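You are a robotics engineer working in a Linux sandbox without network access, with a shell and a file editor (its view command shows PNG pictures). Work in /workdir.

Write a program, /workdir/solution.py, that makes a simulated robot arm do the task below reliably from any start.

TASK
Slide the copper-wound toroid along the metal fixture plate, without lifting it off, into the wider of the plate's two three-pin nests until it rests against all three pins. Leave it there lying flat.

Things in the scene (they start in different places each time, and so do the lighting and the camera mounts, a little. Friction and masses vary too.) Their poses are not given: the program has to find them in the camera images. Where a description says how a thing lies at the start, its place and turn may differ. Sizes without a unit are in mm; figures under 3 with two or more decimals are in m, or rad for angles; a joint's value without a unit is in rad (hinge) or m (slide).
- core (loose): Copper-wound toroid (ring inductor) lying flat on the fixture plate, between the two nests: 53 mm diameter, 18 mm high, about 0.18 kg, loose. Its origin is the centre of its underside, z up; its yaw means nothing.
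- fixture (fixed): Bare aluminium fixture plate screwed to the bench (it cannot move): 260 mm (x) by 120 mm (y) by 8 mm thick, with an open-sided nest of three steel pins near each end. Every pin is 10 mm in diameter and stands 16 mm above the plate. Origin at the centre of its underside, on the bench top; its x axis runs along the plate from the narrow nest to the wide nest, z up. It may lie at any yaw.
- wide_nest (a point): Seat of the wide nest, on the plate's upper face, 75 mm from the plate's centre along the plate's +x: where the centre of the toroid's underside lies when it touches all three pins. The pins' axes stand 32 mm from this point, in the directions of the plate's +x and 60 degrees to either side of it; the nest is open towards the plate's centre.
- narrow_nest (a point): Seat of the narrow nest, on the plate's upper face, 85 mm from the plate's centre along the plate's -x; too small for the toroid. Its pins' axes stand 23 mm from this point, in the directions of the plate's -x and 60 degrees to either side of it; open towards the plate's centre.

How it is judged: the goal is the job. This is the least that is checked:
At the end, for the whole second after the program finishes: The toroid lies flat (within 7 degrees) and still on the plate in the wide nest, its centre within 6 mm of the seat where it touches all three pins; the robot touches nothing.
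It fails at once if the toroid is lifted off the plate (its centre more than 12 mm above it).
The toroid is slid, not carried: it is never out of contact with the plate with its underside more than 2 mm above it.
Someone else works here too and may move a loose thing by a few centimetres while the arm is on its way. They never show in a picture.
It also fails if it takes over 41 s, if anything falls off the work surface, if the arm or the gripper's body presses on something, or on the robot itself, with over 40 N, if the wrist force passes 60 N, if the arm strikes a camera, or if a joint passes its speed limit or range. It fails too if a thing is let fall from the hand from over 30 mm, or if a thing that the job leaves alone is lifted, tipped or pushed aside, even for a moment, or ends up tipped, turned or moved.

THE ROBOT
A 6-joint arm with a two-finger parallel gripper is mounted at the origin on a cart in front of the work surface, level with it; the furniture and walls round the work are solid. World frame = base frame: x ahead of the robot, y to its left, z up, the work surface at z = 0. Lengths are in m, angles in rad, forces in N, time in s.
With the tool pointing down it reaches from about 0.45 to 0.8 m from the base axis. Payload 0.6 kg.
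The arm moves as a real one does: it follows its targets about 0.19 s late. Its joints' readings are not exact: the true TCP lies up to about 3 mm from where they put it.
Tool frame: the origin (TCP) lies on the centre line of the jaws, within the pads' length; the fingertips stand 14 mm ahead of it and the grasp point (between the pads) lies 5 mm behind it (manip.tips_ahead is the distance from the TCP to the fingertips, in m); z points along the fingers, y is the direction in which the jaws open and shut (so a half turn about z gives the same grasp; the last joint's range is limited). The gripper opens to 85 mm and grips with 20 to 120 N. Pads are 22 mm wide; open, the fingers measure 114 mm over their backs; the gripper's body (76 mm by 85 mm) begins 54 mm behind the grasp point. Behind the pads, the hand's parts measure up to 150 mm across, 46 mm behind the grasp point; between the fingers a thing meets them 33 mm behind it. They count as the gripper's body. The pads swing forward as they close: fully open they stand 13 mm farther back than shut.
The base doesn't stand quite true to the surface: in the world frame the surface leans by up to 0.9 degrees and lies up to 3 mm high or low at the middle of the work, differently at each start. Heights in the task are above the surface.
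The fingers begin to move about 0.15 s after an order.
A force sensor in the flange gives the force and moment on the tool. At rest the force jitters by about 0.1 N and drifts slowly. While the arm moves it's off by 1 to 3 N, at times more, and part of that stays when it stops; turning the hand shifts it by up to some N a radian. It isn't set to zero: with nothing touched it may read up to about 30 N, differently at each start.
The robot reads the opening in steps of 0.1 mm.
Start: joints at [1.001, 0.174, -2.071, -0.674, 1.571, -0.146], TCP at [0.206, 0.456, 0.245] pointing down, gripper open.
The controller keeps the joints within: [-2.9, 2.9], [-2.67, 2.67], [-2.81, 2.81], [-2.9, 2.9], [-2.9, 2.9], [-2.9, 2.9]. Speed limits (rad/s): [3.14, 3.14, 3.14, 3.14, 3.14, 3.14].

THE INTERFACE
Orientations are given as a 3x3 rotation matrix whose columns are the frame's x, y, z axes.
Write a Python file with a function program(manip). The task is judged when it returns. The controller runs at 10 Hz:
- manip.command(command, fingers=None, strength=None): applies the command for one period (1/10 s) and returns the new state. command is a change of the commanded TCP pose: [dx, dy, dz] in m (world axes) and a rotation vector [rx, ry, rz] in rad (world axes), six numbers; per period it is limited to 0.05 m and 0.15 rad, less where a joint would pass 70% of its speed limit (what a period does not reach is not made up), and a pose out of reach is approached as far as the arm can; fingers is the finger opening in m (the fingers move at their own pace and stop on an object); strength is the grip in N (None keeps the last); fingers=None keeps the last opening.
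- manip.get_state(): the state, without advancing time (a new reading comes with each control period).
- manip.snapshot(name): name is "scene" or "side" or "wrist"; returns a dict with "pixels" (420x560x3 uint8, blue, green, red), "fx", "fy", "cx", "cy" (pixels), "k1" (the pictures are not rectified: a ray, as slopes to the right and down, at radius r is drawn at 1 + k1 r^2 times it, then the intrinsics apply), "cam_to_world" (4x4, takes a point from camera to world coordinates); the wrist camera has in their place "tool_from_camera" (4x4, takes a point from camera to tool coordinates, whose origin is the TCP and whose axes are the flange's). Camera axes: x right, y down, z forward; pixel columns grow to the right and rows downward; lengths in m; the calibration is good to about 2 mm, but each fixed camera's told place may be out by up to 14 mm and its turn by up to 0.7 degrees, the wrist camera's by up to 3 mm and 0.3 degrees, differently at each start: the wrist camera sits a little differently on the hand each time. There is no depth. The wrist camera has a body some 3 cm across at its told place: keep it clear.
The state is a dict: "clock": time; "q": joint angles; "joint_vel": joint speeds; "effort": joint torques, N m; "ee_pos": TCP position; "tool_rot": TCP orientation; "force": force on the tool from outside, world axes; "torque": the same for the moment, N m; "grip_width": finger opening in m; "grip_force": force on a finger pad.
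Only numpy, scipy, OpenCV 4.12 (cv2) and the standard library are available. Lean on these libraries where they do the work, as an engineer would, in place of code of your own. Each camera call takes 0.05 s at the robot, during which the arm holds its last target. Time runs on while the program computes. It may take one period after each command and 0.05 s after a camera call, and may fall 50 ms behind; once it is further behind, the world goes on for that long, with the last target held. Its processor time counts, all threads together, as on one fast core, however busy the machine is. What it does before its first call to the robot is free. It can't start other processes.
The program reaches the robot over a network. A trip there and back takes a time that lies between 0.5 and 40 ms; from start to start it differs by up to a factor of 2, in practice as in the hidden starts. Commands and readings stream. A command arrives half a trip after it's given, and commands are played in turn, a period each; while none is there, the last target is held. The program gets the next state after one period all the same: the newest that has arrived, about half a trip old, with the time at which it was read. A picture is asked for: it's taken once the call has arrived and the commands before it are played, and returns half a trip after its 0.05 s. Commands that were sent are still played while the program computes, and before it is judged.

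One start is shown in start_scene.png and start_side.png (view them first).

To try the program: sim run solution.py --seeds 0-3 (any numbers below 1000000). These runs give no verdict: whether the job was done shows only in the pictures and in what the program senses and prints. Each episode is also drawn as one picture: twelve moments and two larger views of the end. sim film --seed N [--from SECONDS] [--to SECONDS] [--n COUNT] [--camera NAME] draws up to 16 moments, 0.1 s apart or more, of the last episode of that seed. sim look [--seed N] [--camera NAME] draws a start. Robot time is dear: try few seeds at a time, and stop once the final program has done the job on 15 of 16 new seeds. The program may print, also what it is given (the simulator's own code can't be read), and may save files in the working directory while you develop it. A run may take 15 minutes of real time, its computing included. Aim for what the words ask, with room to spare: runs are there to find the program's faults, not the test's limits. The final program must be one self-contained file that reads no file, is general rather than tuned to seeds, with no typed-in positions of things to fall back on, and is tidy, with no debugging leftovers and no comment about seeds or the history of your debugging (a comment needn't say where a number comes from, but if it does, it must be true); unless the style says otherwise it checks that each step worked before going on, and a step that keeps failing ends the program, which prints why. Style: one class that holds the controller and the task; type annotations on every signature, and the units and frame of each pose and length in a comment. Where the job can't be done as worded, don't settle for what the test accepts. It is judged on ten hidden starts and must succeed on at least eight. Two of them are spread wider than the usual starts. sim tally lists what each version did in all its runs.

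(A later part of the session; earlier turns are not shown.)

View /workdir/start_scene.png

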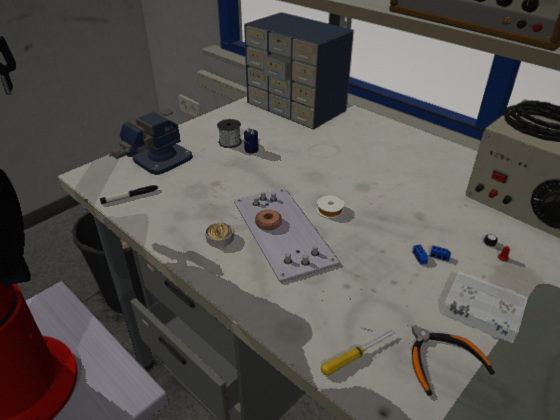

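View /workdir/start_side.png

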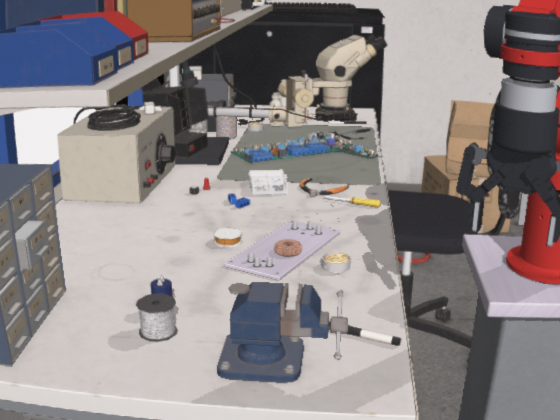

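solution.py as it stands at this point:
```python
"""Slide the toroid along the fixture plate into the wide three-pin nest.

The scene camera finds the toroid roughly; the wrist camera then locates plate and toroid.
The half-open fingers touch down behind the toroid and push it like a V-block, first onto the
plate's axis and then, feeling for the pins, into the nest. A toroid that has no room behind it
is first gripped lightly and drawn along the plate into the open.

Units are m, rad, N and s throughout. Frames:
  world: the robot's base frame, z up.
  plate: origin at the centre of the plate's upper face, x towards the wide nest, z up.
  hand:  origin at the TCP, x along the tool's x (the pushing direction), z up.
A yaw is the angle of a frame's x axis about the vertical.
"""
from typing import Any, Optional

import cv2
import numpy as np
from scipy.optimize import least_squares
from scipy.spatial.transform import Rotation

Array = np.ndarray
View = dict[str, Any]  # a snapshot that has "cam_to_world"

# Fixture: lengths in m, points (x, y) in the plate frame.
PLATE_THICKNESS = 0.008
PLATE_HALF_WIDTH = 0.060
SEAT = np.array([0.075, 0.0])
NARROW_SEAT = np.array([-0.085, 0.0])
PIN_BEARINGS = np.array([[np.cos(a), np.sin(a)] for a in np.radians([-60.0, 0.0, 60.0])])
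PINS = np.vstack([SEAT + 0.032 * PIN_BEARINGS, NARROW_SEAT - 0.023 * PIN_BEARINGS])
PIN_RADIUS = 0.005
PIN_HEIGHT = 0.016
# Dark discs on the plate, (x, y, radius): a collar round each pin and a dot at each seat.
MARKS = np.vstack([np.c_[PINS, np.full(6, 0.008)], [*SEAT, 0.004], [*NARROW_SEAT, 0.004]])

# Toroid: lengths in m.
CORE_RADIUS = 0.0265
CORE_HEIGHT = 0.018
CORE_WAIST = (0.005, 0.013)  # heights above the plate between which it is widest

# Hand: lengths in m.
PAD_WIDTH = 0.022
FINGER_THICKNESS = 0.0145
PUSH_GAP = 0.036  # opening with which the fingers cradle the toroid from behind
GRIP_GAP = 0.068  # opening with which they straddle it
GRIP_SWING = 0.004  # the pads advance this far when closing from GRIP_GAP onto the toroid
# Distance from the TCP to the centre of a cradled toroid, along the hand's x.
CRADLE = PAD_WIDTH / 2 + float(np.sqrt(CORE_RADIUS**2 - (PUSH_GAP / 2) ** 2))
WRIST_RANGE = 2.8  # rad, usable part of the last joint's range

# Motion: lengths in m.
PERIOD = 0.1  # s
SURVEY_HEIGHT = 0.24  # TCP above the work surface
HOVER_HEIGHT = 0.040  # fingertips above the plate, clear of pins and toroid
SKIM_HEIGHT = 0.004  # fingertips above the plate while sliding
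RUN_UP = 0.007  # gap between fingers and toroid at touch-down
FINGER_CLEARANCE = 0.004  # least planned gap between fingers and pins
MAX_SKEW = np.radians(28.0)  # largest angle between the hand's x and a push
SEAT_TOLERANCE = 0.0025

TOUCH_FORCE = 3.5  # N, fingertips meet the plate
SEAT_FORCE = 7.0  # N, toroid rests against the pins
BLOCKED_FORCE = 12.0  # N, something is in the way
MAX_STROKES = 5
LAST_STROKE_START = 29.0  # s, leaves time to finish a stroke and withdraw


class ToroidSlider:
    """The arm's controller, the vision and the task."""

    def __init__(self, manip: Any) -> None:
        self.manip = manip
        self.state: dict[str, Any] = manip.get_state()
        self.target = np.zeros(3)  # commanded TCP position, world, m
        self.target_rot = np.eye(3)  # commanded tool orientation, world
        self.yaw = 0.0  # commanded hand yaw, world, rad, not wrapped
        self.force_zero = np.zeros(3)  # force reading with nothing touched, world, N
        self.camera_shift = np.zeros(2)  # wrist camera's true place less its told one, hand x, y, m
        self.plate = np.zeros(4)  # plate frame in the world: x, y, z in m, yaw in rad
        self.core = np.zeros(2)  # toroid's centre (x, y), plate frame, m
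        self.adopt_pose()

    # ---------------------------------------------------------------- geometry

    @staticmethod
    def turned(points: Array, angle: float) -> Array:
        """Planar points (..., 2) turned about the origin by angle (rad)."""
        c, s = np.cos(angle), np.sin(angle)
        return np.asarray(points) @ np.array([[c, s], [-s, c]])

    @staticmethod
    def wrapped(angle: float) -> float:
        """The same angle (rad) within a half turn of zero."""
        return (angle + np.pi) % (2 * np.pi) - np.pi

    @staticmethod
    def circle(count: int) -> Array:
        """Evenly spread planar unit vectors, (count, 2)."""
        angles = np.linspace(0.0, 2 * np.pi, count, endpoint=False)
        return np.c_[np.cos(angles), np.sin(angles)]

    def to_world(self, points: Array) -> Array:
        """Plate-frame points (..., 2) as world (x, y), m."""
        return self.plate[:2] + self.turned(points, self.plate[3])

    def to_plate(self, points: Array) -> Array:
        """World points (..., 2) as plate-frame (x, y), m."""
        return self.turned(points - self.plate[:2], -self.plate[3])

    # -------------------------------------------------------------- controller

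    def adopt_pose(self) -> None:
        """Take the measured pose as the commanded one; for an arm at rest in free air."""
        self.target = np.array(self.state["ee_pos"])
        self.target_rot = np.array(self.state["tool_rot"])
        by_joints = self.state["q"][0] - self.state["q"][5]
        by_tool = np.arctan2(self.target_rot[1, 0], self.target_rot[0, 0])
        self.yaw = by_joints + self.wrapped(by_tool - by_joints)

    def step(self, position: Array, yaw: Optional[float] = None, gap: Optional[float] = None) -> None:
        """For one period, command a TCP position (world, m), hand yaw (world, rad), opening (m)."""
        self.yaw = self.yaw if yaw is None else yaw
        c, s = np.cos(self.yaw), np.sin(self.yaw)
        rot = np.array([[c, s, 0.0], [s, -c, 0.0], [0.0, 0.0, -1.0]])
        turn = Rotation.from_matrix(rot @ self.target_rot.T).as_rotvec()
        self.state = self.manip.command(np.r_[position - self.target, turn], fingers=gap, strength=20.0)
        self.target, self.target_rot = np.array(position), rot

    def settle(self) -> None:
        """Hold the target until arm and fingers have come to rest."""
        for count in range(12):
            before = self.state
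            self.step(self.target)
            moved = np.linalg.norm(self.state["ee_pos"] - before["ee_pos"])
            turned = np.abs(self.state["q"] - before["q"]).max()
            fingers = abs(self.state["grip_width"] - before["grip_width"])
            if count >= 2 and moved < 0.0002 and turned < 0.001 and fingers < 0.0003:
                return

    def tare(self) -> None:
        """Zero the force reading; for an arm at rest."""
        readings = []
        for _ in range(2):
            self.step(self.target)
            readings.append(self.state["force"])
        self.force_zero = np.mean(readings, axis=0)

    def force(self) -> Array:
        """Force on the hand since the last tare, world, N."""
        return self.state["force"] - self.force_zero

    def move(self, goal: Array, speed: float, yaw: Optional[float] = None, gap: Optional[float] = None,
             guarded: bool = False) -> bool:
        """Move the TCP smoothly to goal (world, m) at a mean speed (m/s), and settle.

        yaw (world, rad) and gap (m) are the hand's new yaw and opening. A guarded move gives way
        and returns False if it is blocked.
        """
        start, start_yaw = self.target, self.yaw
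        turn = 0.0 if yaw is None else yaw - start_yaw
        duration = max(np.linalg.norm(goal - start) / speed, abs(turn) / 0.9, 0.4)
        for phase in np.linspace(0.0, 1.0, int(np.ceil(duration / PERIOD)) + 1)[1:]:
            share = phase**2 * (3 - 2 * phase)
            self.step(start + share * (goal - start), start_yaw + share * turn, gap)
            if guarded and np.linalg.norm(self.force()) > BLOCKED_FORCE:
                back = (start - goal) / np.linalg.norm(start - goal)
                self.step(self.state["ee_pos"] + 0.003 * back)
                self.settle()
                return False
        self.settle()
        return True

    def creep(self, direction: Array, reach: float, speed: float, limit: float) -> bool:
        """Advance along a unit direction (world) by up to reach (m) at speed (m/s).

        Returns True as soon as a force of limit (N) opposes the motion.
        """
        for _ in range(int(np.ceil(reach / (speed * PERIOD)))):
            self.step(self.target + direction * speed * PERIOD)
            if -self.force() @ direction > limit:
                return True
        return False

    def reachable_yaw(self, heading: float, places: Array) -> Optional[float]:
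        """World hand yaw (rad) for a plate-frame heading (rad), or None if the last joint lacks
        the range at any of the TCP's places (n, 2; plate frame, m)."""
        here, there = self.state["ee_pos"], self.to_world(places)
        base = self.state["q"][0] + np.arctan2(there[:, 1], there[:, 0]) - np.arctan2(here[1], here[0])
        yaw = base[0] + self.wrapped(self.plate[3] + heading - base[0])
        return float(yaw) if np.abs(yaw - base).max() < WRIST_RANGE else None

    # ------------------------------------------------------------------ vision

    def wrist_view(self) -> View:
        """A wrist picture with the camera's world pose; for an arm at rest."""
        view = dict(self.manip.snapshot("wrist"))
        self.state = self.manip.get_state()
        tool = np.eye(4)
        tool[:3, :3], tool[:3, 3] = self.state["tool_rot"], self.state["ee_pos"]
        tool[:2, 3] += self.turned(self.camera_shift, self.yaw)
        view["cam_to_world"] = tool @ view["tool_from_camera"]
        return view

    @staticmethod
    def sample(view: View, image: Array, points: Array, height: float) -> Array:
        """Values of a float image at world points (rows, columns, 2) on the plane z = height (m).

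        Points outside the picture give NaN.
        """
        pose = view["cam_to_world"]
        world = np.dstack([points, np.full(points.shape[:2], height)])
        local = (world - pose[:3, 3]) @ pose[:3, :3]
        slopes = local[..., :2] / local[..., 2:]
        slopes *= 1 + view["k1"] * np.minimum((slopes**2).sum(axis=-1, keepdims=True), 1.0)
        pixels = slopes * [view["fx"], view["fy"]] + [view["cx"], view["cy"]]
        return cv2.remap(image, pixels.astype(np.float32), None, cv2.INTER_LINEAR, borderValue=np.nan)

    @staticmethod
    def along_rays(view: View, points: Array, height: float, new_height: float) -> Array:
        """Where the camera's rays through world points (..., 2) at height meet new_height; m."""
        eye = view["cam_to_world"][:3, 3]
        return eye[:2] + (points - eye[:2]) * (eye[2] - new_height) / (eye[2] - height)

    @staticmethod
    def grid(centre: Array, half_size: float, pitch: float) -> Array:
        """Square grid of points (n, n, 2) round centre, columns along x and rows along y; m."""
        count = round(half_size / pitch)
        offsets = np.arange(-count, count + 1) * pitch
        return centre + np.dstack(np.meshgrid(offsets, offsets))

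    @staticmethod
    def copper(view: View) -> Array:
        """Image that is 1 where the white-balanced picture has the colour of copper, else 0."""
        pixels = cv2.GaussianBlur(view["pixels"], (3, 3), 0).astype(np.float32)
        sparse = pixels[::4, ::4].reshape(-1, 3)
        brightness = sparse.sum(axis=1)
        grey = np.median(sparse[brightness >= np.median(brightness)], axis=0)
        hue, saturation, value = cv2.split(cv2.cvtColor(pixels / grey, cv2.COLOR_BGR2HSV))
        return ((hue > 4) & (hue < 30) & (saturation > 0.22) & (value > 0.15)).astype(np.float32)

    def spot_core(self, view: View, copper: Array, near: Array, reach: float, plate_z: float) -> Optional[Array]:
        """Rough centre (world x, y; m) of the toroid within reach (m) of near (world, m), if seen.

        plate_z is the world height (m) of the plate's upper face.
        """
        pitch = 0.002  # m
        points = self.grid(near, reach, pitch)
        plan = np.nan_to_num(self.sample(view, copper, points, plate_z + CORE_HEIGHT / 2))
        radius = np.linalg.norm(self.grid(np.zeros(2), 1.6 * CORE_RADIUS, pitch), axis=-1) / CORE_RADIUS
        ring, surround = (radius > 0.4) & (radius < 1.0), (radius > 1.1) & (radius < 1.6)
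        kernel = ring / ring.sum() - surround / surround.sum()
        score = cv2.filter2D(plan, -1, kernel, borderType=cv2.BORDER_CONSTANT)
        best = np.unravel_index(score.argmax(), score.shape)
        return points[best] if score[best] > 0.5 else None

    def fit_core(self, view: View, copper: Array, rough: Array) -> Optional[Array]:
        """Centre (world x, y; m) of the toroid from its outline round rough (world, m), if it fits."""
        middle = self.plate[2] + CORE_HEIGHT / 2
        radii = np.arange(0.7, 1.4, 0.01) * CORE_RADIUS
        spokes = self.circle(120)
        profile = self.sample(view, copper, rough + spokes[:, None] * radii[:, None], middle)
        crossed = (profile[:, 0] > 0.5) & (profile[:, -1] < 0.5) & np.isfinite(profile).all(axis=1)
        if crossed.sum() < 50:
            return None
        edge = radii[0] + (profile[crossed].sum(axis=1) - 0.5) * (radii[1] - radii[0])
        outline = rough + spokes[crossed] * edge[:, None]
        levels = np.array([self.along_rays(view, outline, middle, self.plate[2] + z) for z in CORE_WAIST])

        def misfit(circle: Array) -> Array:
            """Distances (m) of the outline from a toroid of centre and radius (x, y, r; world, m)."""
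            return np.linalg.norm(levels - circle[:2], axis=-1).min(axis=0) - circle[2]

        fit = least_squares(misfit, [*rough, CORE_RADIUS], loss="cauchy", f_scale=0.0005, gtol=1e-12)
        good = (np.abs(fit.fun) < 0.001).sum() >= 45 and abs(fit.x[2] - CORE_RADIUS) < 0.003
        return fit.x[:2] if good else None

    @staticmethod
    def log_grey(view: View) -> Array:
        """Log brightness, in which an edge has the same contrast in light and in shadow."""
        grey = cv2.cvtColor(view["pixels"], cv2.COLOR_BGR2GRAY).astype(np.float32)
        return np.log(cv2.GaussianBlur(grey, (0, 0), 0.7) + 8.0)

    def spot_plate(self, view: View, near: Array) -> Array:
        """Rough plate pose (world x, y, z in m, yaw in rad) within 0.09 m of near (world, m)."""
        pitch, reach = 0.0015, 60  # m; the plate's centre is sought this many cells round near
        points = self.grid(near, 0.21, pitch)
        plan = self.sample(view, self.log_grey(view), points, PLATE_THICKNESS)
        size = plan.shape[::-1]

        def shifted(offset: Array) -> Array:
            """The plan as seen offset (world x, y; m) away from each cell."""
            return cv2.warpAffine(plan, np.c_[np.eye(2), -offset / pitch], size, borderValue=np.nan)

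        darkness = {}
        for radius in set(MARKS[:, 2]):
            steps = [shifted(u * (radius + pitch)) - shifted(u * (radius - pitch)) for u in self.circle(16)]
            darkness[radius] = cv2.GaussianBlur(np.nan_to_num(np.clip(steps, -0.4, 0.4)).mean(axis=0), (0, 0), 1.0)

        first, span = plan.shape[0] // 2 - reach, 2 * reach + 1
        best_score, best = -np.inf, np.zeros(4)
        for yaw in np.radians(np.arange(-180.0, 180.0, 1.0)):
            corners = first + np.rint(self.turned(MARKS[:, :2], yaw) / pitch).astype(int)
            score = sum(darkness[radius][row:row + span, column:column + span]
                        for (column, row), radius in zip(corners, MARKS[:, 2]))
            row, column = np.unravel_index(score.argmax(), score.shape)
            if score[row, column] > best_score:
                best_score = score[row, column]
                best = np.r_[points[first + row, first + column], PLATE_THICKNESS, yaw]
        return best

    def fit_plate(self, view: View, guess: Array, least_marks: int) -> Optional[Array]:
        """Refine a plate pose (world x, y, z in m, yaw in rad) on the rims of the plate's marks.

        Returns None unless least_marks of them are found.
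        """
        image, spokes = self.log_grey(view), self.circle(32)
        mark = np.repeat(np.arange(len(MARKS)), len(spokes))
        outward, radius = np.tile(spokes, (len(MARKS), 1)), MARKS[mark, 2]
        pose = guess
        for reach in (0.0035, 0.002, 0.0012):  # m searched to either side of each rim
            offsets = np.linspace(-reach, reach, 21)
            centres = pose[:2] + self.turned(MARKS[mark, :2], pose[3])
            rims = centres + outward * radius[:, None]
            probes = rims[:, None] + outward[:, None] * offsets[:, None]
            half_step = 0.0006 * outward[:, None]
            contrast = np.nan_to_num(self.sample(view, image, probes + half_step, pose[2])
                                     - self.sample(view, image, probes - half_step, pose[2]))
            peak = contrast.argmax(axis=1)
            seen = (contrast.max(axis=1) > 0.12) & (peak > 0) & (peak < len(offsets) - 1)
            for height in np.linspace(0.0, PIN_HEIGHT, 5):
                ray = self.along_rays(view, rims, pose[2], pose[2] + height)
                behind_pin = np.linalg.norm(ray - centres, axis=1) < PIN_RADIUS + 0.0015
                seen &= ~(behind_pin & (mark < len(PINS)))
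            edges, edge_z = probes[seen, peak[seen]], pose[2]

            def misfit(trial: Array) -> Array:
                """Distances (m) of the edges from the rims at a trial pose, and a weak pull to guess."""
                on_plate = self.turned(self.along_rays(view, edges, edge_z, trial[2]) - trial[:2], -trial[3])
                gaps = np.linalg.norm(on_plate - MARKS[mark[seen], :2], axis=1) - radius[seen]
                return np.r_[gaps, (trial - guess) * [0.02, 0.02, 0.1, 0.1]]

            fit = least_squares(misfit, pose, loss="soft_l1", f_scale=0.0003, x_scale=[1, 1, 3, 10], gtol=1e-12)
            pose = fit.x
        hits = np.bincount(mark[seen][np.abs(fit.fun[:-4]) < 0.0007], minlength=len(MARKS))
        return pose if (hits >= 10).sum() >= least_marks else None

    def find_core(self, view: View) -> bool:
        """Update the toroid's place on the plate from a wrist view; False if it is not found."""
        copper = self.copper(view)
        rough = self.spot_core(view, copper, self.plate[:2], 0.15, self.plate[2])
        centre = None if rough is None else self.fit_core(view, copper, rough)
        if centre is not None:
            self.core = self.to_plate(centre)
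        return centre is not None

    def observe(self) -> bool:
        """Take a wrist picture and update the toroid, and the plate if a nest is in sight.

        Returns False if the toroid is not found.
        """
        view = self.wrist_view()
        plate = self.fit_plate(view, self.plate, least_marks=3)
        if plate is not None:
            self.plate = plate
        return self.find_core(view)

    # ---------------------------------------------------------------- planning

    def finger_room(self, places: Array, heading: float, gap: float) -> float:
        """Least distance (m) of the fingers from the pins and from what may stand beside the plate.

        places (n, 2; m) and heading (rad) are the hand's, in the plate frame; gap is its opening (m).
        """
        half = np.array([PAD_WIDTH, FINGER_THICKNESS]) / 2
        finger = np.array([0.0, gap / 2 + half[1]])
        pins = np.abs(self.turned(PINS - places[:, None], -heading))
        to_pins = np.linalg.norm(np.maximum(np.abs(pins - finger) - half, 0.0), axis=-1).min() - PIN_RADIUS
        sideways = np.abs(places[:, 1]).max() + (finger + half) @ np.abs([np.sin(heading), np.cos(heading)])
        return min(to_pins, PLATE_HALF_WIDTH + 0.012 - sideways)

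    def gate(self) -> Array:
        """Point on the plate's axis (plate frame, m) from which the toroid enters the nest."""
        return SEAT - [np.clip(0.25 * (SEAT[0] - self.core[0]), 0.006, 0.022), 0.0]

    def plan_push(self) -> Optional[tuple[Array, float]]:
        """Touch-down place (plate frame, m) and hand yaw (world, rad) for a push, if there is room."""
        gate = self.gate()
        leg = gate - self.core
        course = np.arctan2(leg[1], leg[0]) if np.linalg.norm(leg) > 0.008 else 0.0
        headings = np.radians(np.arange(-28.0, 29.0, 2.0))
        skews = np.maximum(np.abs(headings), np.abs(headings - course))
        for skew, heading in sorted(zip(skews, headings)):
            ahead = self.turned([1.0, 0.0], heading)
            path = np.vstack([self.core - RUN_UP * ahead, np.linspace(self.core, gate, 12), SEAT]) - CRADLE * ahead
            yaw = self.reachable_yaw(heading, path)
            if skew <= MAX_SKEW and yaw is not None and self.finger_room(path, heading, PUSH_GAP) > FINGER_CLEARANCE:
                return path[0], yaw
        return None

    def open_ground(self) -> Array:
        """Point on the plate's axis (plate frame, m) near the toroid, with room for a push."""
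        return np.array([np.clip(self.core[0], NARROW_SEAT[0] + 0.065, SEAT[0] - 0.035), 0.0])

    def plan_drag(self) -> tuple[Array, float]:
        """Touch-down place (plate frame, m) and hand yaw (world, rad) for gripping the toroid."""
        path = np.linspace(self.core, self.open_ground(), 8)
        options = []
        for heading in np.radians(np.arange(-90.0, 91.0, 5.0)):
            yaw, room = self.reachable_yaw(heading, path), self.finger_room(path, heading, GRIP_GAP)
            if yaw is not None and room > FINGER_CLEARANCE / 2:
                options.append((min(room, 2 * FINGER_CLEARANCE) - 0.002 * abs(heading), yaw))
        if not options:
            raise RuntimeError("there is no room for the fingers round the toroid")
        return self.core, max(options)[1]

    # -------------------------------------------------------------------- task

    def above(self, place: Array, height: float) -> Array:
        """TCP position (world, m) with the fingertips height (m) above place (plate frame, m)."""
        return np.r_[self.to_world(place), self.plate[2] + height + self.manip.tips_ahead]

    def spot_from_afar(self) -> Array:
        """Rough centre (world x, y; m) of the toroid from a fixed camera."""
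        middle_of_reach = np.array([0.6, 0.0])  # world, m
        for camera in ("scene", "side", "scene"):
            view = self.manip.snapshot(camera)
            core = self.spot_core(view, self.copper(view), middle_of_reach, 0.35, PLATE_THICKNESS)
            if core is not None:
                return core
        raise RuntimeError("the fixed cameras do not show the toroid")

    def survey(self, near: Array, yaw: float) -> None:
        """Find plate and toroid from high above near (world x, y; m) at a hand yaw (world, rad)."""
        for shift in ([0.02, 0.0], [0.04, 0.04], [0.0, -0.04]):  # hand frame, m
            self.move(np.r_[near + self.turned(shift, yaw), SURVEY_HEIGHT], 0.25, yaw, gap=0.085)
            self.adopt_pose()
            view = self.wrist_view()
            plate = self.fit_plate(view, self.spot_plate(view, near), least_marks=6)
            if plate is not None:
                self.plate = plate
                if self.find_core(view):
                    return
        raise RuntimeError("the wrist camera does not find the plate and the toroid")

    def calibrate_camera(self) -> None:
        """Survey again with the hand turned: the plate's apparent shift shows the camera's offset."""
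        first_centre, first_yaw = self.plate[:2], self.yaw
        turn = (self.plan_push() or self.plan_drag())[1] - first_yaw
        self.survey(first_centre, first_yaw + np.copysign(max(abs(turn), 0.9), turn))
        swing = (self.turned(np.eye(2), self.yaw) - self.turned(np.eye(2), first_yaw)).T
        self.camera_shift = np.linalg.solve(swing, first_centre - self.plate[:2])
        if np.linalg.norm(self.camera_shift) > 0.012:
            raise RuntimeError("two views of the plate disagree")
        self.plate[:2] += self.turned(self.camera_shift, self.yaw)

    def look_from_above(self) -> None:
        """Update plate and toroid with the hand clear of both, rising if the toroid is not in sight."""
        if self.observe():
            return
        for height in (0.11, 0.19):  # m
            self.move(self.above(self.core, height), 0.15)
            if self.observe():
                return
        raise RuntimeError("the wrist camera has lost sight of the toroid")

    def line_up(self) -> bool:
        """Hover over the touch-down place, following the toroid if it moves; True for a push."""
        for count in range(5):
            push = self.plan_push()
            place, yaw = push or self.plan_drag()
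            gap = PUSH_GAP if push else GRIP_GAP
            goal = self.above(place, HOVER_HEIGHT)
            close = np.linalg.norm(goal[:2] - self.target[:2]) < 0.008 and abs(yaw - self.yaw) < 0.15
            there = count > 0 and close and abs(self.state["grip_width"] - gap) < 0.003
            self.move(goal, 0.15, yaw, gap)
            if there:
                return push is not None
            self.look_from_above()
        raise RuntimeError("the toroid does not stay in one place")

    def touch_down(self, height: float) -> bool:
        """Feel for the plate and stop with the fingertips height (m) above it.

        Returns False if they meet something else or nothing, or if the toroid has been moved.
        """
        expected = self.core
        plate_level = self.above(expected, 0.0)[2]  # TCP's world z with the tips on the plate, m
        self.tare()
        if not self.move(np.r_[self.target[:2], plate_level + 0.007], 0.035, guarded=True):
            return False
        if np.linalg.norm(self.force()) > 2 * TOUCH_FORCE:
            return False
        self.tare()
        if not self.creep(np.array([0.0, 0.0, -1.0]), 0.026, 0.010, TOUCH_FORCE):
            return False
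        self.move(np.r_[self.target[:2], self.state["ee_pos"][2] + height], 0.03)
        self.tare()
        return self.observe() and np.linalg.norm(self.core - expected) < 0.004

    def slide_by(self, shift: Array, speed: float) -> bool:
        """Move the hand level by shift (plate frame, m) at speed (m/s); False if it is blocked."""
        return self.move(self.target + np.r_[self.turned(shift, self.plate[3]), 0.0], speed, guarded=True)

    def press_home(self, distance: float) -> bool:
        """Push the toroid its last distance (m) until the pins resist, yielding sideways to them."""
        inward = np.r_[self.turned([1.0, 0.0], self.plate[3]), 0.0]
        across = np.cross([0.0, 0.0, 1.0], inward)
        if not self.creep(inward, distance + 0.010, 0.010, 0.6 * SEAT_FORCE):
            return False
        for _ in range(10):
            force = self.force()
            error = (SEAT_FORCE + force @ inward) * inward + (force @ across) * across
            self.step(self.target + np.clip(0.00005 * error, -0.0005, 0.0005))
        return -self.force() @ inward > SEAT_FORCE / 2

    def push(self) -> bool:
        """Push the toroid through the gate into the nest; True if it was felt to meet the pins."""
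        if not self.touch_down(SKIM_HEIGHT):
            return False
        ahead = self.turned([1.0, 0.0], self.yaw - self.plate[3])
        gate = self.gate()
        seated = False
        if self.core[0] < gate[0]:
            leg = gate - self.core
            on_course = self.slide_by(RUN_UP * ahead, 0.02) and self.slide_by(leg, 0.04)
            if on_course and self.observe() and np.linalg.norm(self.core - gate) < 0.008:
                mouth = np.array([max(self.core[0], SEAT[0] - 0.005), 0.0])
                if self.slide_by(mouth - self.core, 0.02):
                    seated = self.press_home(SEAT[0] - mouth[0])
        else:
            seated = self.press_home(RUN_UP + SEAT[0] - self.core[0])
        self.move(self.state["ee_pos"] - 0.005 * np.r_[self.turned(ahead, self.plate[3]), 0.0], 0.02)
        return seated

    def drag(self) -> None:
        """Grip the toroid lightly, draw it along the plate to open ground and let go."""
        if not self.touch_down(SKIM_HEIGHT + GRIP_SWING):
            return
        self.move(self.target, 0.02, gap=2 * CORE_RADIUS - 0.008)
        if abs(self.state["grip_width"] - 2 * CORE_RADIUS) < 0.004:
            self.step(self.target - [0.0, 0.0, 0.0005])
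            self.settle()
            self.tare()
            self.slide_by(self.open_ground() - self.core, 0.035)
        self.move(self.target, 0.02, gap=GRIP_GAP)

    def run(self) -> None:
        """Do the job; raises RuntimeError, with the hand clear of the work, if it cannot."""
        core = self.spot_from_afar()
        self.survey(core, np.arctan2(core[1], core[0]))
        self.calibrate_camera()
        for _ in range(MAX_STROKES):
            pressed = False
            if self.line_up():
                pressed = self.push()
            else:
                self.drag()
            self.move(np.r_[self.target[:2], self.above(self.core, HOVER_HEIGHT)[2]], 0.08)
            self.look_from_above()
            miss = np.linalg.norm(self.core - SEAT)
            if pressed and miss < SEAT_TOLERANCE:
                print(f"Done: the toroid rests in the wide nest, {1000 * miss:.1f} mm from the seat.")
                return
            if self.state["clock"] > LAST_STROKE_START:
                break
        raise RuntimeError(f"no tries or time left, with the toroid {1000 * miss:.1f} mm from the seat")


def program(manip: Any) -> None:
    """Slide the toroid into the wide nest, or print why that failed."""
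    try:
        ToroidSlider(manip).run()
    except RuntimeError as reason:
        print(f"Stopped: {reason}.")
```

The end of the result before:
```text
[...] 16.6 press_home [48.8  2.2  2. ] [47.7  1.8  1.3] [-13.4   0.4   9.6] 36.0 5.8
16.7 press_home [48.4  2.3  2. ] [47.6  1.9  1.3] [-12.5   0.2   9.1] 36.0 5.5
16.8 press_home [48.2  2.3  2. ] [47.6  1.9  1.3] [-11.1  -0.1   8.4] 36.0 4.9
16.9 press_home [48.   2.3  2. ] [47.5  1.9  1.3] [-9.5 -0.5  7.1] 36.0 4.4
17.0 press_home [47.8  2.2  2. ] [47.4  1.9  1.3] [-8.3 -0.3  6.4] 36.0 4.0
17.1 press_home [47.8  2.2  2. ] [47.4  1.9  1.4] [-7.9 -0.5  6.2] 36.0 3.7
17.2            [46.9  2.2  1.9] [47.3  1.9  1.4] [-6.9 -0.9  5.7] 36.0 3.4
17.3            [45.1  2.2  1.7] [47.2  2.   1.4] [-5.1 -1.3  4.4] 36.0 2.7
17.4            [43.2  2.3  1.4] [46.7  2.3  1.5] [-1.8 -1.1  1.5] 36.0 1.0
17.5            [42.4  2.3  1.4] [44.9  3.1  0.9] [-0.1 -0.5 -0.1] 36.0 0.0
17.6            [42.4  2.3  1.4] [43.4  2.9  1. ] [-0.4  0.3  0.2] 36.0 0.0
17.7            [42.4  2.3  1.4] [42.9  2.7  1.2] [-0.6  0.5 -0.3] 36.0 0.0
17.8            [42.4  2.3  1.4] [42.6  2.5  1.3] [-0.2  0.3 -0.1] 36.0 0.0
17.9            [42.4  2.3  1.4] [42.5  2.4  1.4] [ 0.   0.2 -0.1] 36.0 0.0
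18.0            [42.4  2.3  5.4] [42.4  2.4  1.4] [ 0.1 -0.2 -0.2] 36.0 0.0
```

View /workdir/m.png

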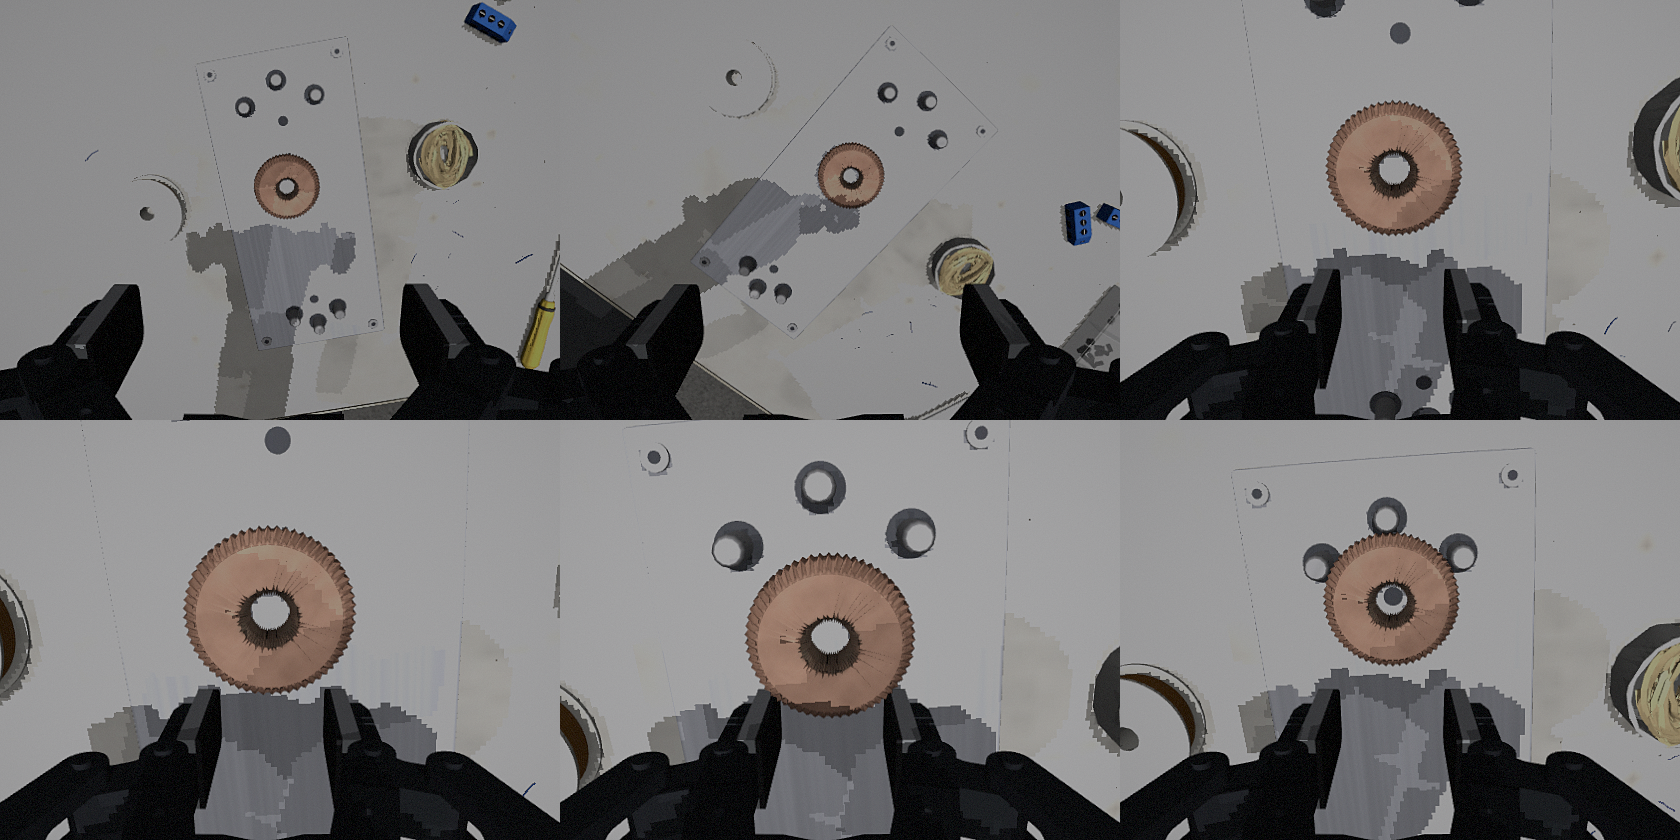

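```bash
cd /workdir; cat > ed.py <<'E'
s=open('solution.py').read()
def rep(a,b):
    global s
    assert s.count(a)==1,a
    s=s.replace(a,b)
def between(a,b,new):
    global s
    i=s.index(a); j=s.index(b,i); s=s[:i]+new+s[j:]
def save(): open('solution.py','w').write(s)
E
python3 - <<'E'
from ed import *
rep("HOVER_HEIGHT = 0.040","HOVER_HEIGHT = 0.030")
rep("""TOUCH_FORCE = 3.5  # N, fingertips meet the plate
SEAT_FORCE = 7.0""","""TOUCH_FORCE = 2.5  # N, contact felt while creeping
SEAT_FORCE = 4.5""")
rep("BLOCKED_FORCE = 12.0","BLOCKED_FORCE = 9.0")
rep("LAST_STROKE_START = 29.0","LAST_STROKE_START = 28.0")
rep("GRIP_SWING = 0.004  # the pads advance this far when closing from GRIP_GAP onto the toroid",
    "GRIP_SWING = 0.004  # about how far the pads advance when closing from GRIP_GAP onto the toroid")
between("    def touch_down(","    def slide_by(",'''    def touch_down(self, swing: float) -> bool:
        """Feel for the plate and stop just above it, leaving room for the pads to swing (m) forward.

        Returns False if the fingers meet something else or nothing, or if the toroid has been moved.
        """
        expected = self.core
        down = np.array([0.0, 0.0, -1.0])
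        self.tare()
        too_soon = self.creep(down, HOVER_HEIGHT + swing - 0.005, 0.014, 1.5 * TOUCH_FORCE)
        touched = too_soon or self.creep(down, 0.014, 0.005, TOUCH_FORCE)
        self.step(np.r_[self.target[:2], self.state["ee_pos"][2] + SKIM_HEIGHT + swing])
        self.settle()
        if too_soon or not touched:
            return False
        self.tare()
        return self.observe() and np.linalg.norm(self.core - expected) < 0.004

''')
between("    def press_home(","    def drag(",'''    def press_home(self, distance: float) -> bool:
        """Push the toroid its last distance (m) until the pins resist; True if they do.

        The hand yields sideways to the pins, and is held down where the arm flexes upward.
        """
        inward = np.r_[self.turned([1.0, 0.0], self.plate[3]), 0.0]
        across = np.cross([0.0, 0.0, 1.0], inward)
        compliance = 0.00005  # m per N and period
        level = self.target[2]
        self.tare()
        if not self.creep(inward, distance + 0.008, 0.006, TOUCH_FORCE):
            return False
        for _ in range(7):
            force = self.force()
            shift = compliance * ((SEAT_FORCE + force @ inward) * inward + (force @ across) * across)
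            shift[2] = -0.2 * max(self.state["ee_pos"][2] - level, 0.0)
            self.step(self.target + np.clip(shift, -0.0005, 0.0005))
        return -self.force() @ inward > TOUCH_FORCE

    def push(self) -> bool:
        """Push the toroid through the gate into the nest; True if it was felt to meet the pins."""
        if not self.touch_down(swing=0.0):
            return False
        ahead = self.turned([1.0, 0.0], self.yaw - self.plate[3])  # hand's x in the plate frame
        level, gate = self.target[2], self.gate()
        seated = False
        if self.core[0] < gate[0]:
            leg = gate - self.core
            on_course = self.slide_by(RUN_UP * ahead, 0.02) and self.slide_by(leg, 0.04)
            if on_course and self.observe() and np.linalg.norm(self.core - gate) < 0.008:
                mouth = np.array([max(self.core[0], SEAT[0] - 0.004), 0.0])
                if self.slide_by(mouth - self.core, 0.02):
                    seated = self.press_home(SEAT[0] - mouth[0])
        else:
            seated = self.press_home(RUN_UP + SEAT[0] - self.core[0])
        self.move(np.r_[self.state["ee_pos"][:2] - self.turned([0.006, 0.0], self.yaw), level], 0.02)
        return seated

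''')
rep("self.touch_down(SKIM_HEIGHT + GRIP_SWING)","self.touch_down(GRIP_SWING)")
save()
E
cat solution.py hooks.py > dbg.py; sim run dbg.py --seeds 25,16,9,28
```

```text
seed 25: ran (23.06 s, 0.22 s of it while the program computed)
  peaks (forces smoothed over 0.04 s; joint_speed as a share of its limit): {'wrist_N': 10.64, 'joint_speed': 0.36}
  printed:
    3.2 find_core True plate [ 490.8 -118.4   10.6 -987.2] core [-39.3   6.1] inhand [-17.3  14.3]
    5.3 find_core True plate [ 493.3 -120.    10.5 -987.3] core [-39.2   5.8] inhand [-57.1  -4.6]
    5.3 calibrate_camera None [ 0.5 -2.8]
    7.7 find_core True plate [ 490.3 -121.     9.3 -989.6] core [-39.2   6. ] inhand [36.8 -0.1]
    8.4 line_up True heading -18 q6 1.04
    10.4 creep False F [ 0.3 -0.4] -0.5 tip 7.5
    12.1 creep True F [-2.2 -3. ] 5.7 tip -2.4
    12.9 find_core True plate [ 490.3 -121.1    9.4 -990.1] core [-39.4   6. ] inhand [37.4 -0.2]
    12.9 touch_down True 
    13.7 slide_by True F [-1.  -0.3] 0.1 tip 1.6
    16.4 slide_by True F [-1.6 -0.2] 0.7 tip 1.6
    16.5 find_core True plate [ 490.6 -120.9    9.2 -989.2] core [51.2 -0.7] inhand [28.8 -0.8]
    17.8 slide_by True F [-1.  -0.2] 0.6 tip 1.8
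    19.2 creep True F [-3.8 -1. ] 3.1 tip 1.6
    19.9 press_home True F [-7.4 -1.4] 5.5 tip 1.4
    21.8 find_core True plate [ 490.6 -120.8    8.7 -988.9] core [76.1  0.3] inhand [34.3 -0.9]
    Done: the toroid rests in the wide nest, 1.2 mm from the seat.
    /workdir/d/r3_490.pkl
seed 16: ran (22.92 s, 0.17 s of it while the program computed)
  peaks (forces smoothed over 0.04 s; joint_speed as a share of its limit): {'wrist_N': 8.82, 'joint_speed': 0.37}
  printed:
    3.1 find_core True plate [ 528.8  -73.4   12.9 -694.8] core [-36.9   1.1] inhand [-28.7 -10.2]
    4.9 find_core True plate [ 529.8  -72.3   13.  -695.2] core [-37.4   0.2] inhand [-56.5  -9. ]
    4.9 calibrate_camera None [ 1.7 -0.4]
    7.2 find_core True plate [ 531.5  -74.3   13.1 -696.8] core [-36.9   1.1] inhand [38.8  1.2]
    7.9 line_up True heading 0 q6 0.49
    9.9 creep False F [-0.3  0. ] 0.9 tip 7.4
    12.0 creep True F [-1.7 -0.3] 2.6 tip -4.7
    12.9 find_core True plate [ 531.4  -74.2   12.4 -698.4] core [-36.9   1.1] inhand [37.2  0.1]
    12.9 touch_down True 
    13.7 slide_by True F [0.4 0.3] 0.6 tip -0.1
    16.4 slide_by True F [-0.5  0.2] 0.5 tip -0.1
    16.5 find_core True plate [ 531.5  -73.6   12.3 -696. ] core [52.3 -0.4] inhand [29.5  0.3]
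    17.8 slide_by True F [-0.6  0.3] 0.6 tip 0.1
    19.1 creep True F [-2.8 -0.1] 1.1 tip 0.0
    19.8 press_home True F [-7.  -0.9] 4.9 tip -0.2
    21.6 find_core True plate [ 531.4  -73.7   12.3 -694.9] core [75.9 -0.1] inhand [34.8 -0.1]
    Done: the toroid rests in the wide nest, 0.9 mm from the seat.
    /workdir/d/r4_531.pkl
seed 9: ran (21.12 s, 0.28 s of it while the program computed)
  peaks (forces smoothed over 0.04 s; joint_speed as a share of its limit): {'wrist_N': 9.46, 'joint_speed': 0.44}
  printed:
    2.8 find_core True plate [ 518.4    7.2    8.6 1667.4] core [30.8 -8.8] inhand [-22.1 -16.2]
    5.4 find_core True plate [ 517.9    9.9    8.4 1669. ] core [30.8 -9.3] inhand [ 12.3 -13.5]
    5.4 calibrate_camera None [-1.3  1.3]
    7.4 find_core True plate [ 517.6    7.8    7.6 1668.9] core [30.5 -8.9] inhand [36.6  0.2]
    8.1 line_up True heading 8 q6 -1.94
    10.1 creep False F [-0.1 -0.2] 0.4 tip 7.4
    11.9 creep True F [0.1 3.4] 5.6 tip -3.0
         (no plate)
    12.8 find_core True plate [ 517.6    7.8    7.6 1668.9] core [30.3 -9. ] inhand [37.3 -0.1]
    12.8 touch_down True 
    13.6 slide_by True F [-0.2  0.6] -0.1 tip 1.0
    14.9 slide_by True F [-0.4 -0.1] 0.5 tip 1.1
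    15.0 find_core True plate [ 517.6    7.8    7.8 1669.2] core [61.2 -0.3] inhand [27.7 -0.1]
    15.9 slide_by True F [-0.3 -0.3] 0.1 tip 0.9
    17.3 creep True F [-2.9  0.9] -0.5 tip 0.9
    18.0 press_home True F [-5.5  1.3] 0.8 tip 1.0
    19.8 find_core True plate [ 517.7    7.7    7.4 1670. ] core [76.1  0.1] inhand [32.9 -0.2]
    Done: the toroid rests in the wide nest, 1.1 mm from the seat.
    /workdir/d/r2_517.pkl
seed 28: ran (24.21 s, 0.17 s of it while the program computed)
  peaks (forces smoothed over 0.04 s; joint_speed as a share of its limit): {'wrist_N': 6.14, 'joint_speed': 0.41}
  printed:
    3.0 find_core True plate [  529.7    -7.2     9.4 -2977.2] core [-27.6 -19.7] inhand [-17.4 -13.7]
    7.0 find_core True plate [  525.    -10.1    10.  -2976.9] core [-27.4 -19.3] inhand [-43.9 -15.2]
    7.0 calibrate_camera None [-2.6 -1.1]
    9.0 find_core True plate [  528.3    -8.6    10.5 -2974.6] core [-27.8 -19.7] inhand [36.2  0. ]
    9.7 line_up True heading 6 q6 2.79
    11.7 creep False F [-0.5  0.1] -0.0 tip 7.4
    13.2 creep True F [ 2.2 -0.3] 3.9 tip -1.7
    14.1 find_core True plate [  529.3    -8.1     8.9 -2976.2] core [-27.2 -19.4] inhand [36.9  0.1]
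    14.1 touch_down True 
    14.9 slide_by True F [ 0.5 -0.5] 0.0 tip 3.9
    17.4 slide_by True F [-0.7 -0.3] -0.3 tip 3.9
    17.4 find_core True plate [  528.8    -8.1     9.7 -2974.9] core [52.2  0.2] inhand [29.7  0.4]
    18.7 slide_by True F [-0.8 -0.1] -0.3 tip 3.1
    20.2 creep True F [-3.  -0.2] -0.3 tip 3.6
    20.9 press_home True F [-5.2  0.1] -0.4 tip 3.9
    22.9 find_core True plate [  528.8    -8.3     8.8 -2976. ] core [76.2  0.1] inhand [34.6  0.6]
    Done: the toroid rests in the wide nest, 1.2 mm from the seat.
    /workdir/d/r5_528.pkl
seed 9 drawn, picture: /workdir/pics/film_10_9.png
seed 16 drawn, picture: /workdir/pics/film_10_16.png
seed 25 drawn, picture: /workdir/pics/film_10_25.png
seed 28 drawn, picture: /workdir/pics/film_10_28.png
4 run
```

```bash
cd /workdir; cat > t7.py <<'E'
from solution import *
S=ToroidSlider.__new__(ToroidSlider)
S.state=dict(ee_pos=np.array([.52,0,.2]),q=np.array([-.138,0,0,0,0,0]))
for yaw in (0.5,np.pi-.138,np.pi+.1):
  S.plate=np.array([.52,0,.008,yaw]); print(yaw)
  for y in range(45,-46,-5):
    r=''
    for x in range(-85,81,3):
        S.core=np.array([x,y])/1e3
        if np.linalg.norm(PINS-S.core,axis=1).min()<.031: r+=' ';continue
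        if S.plan_push(): r+='P'
        else:
            try: S.plan_drag(); r+='d' if np.linalg.norm(PINS[:,None]-np.linspace(S.core,S.open_ground(),20),axis=-1).min()>.0305 else '!'
            except RuntimeError: r+='X'
    print(f'{y:4}',r)
E
python3 t7.py
```

```text
0.5
  45    XXXXddddddddddddddddddddddddddddddddddXXXXXXXXXX     
  40      XdddddddddddddddddddddddddddddddddddXXXXXXXXX      
  35       ddddPPPPPPPPPPPPPPPddddddddddddddddddXXXXXX       
  30       dddddPPPPPPPPPPPPPPPPPPPPPPPddddddddddddddd       
  25        ddddPPPPPPPPPPPPPPPPPPPPPPPPPPPPPPdddddddd       
  20        dddddPPPPPPPPPPPPPPPPPPPPPPPPPPPPPPPPPPddd       
  15        ddddddPPPPPPPPPPPPPPPPPPPPPPPPPPPPPPPPPPPdd      
  10       ddddddddPPPPPPPPPPPPPPPPPPPPPPPPPPPPPPPPPPPPd     
   5       ddddddddPPPPPPPPPPPPPPPPPPPPPPPPPPPPPPPPPPPPPP    
   0      ddddddddddPPPPPPPPPPPPPPPPPPPPPPPPPPPPPPPPPPPPPPP  
  -5       ddddddddPPPPPPPPPPPPPPPPPPPPPPPPPPPPPPPPPPPPPP    
 -10       ddddddddPPPPPPPPPPPPPPPPPPPPPPPPPPPPPPPPPPPPd     
 -15        ddddddPPPPPPPPPPPPPPPPPPPPPPPPPPPPPPPPPPPdd      
 -20        dddddPPPPPPPPPPPPPPPPPPPPPPPPPPPPPPPPPPddd       
 -25        ddddPPPPPPPPPPPPPPPPPPPPPPPPPPPPPPdddddddd       
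 -30       dddddPPPPPPPPPPPPPPPPPPPPPPPddddddddddddddd       
 -35       ddddPPPPPPPPPPPPPPPddddddddddddddddddXXXXXX       
 -40      XdddddddddddddddddddddddddddddddddddXXXXXXXXX      
 -45    XXXXddddddddddddddddddddddddddddddddddXXXXXXXXXX     
3.003592653589793
  45    XXXXddddddddddddddddddddddddddddddddddXXXXXXXXXX     
  40      XdddddddddddddddddddddddddddddddddddXXXXXXXXX      
  35       dddddddddddddddddddddddddddddddddddddXXXXXX       
  30       ddddddddddddddddddddddddddddddddddddddddddd       
  25        dddddddddddddddddddddddddddddddddddddddddd       
  20        dddddddddddddddddddddddddddddddddddddddddd       
  15        ddddddddddPPPPPPPPPPPPPPPPPPPPPPPPPPPPPPPdd      
  10       ddddddddddPPPPPPPPPPPPPPPPPPPPPPPPPPPPPPPPPPd     
   5       dddddddddPPPPPPPPPPPPPPPPPPPPPPPPPPPPPPPPPPPPP    
   0      ddddddddddPPPPPPPPPPPPPPPPPPPPPPPPPPPPPPPPPPPPPPP  
  -5       ddddddddPPPPPPPPPPPPPPPPPPPPPPPPPPPPPPPPPPPPPP    
 -10       dddddddddPPPPPPPPPPPPPPPPPPPPPPPPPPPPPPPPPPPd     
 -15        ddddddddddPPPPPPPPPPPPPPPPPPPPPPPPPPPPPPPdd      
 -20        dddddddddddddddddddddddddddddddddddddddddd       
 -25        dddddddddddddddddddddddddddddddddddddddddd       
 -30       ddddddddddddddddddddddddddddddddddddddddddd       
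 -35       dddddddddddddddddddddddddddddddddddddXXXXXX       
 -40      XdddddddddddddddddddddddddddddddddddXXXXXXXXX      
 -45    XXXXddddddddddddddddddddddddddddddddddXXXXXXXXXX     
3.241592653589793
  45    XXXXddddddddddddddddddddddddddddddddddXXXXXXXXXX     
  40      XdddddddddddddddddddddddddddddddddddXXXXXXXXX      
  35       ddddPPPPdddddddddddddddddddddddddddddXXXXXX       
  30       dddddPPPPPPPPdddddddddddddddddddddddddddddd       
  25        ddddddPPPPPPPPPPPddddddddddddddddddddddddd       
  20        dddddddPPPPPPPPPPPPPPPPPPddddddddddddddddd       
  15        dddddddddPPPPPPPPPPPPPPPPPPPPPddddddddddddd      
  10       ddddddddddPPPPPPPPPPPPPPPPPPPPPPPPPPPdddddddd     
   5       dddddddddddPPPPPPPPPPPPPPPPPPPPPPPPPPPPPPPddPP    
   0      ddddddddddPPPPPPPPPPPPPPPPPPPPPPPPPPPPPPPPPPPPPPP  
  -5       ddddddddPPPPPPPPPPPPPPPPPPPPPPPPPPPPPPPPPPPPPP    
 -10       ddddddddPPPPPPPPPPPPPPPPPPPPPPPPPPPPPPPPPPPPd     
 -15        ddddddPPPPPPPPPPPPPPPPPPPPPPPPPPPPPPPPPPPdd      
 -20        ddddddPPPPPPPPPPPPPPPPPPPPPPPPPPPPPPPPPddd       
 -25        dddddddddPPPPPPPPPPPPPPPPPPPPPPPPPdddddddd       
 -30       ddddddddddddddddddddddddddddddddddddddddddd       
 -35       dddddddddddddddddddddddddddddddddddddXXXXXX       
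 -40      XdddddddddddddddddddddddddddddddddddXXXXXXXXX      
 -45    XXXXddddddddddddddddddddddddddddddddddXXXXXXXXXX
```

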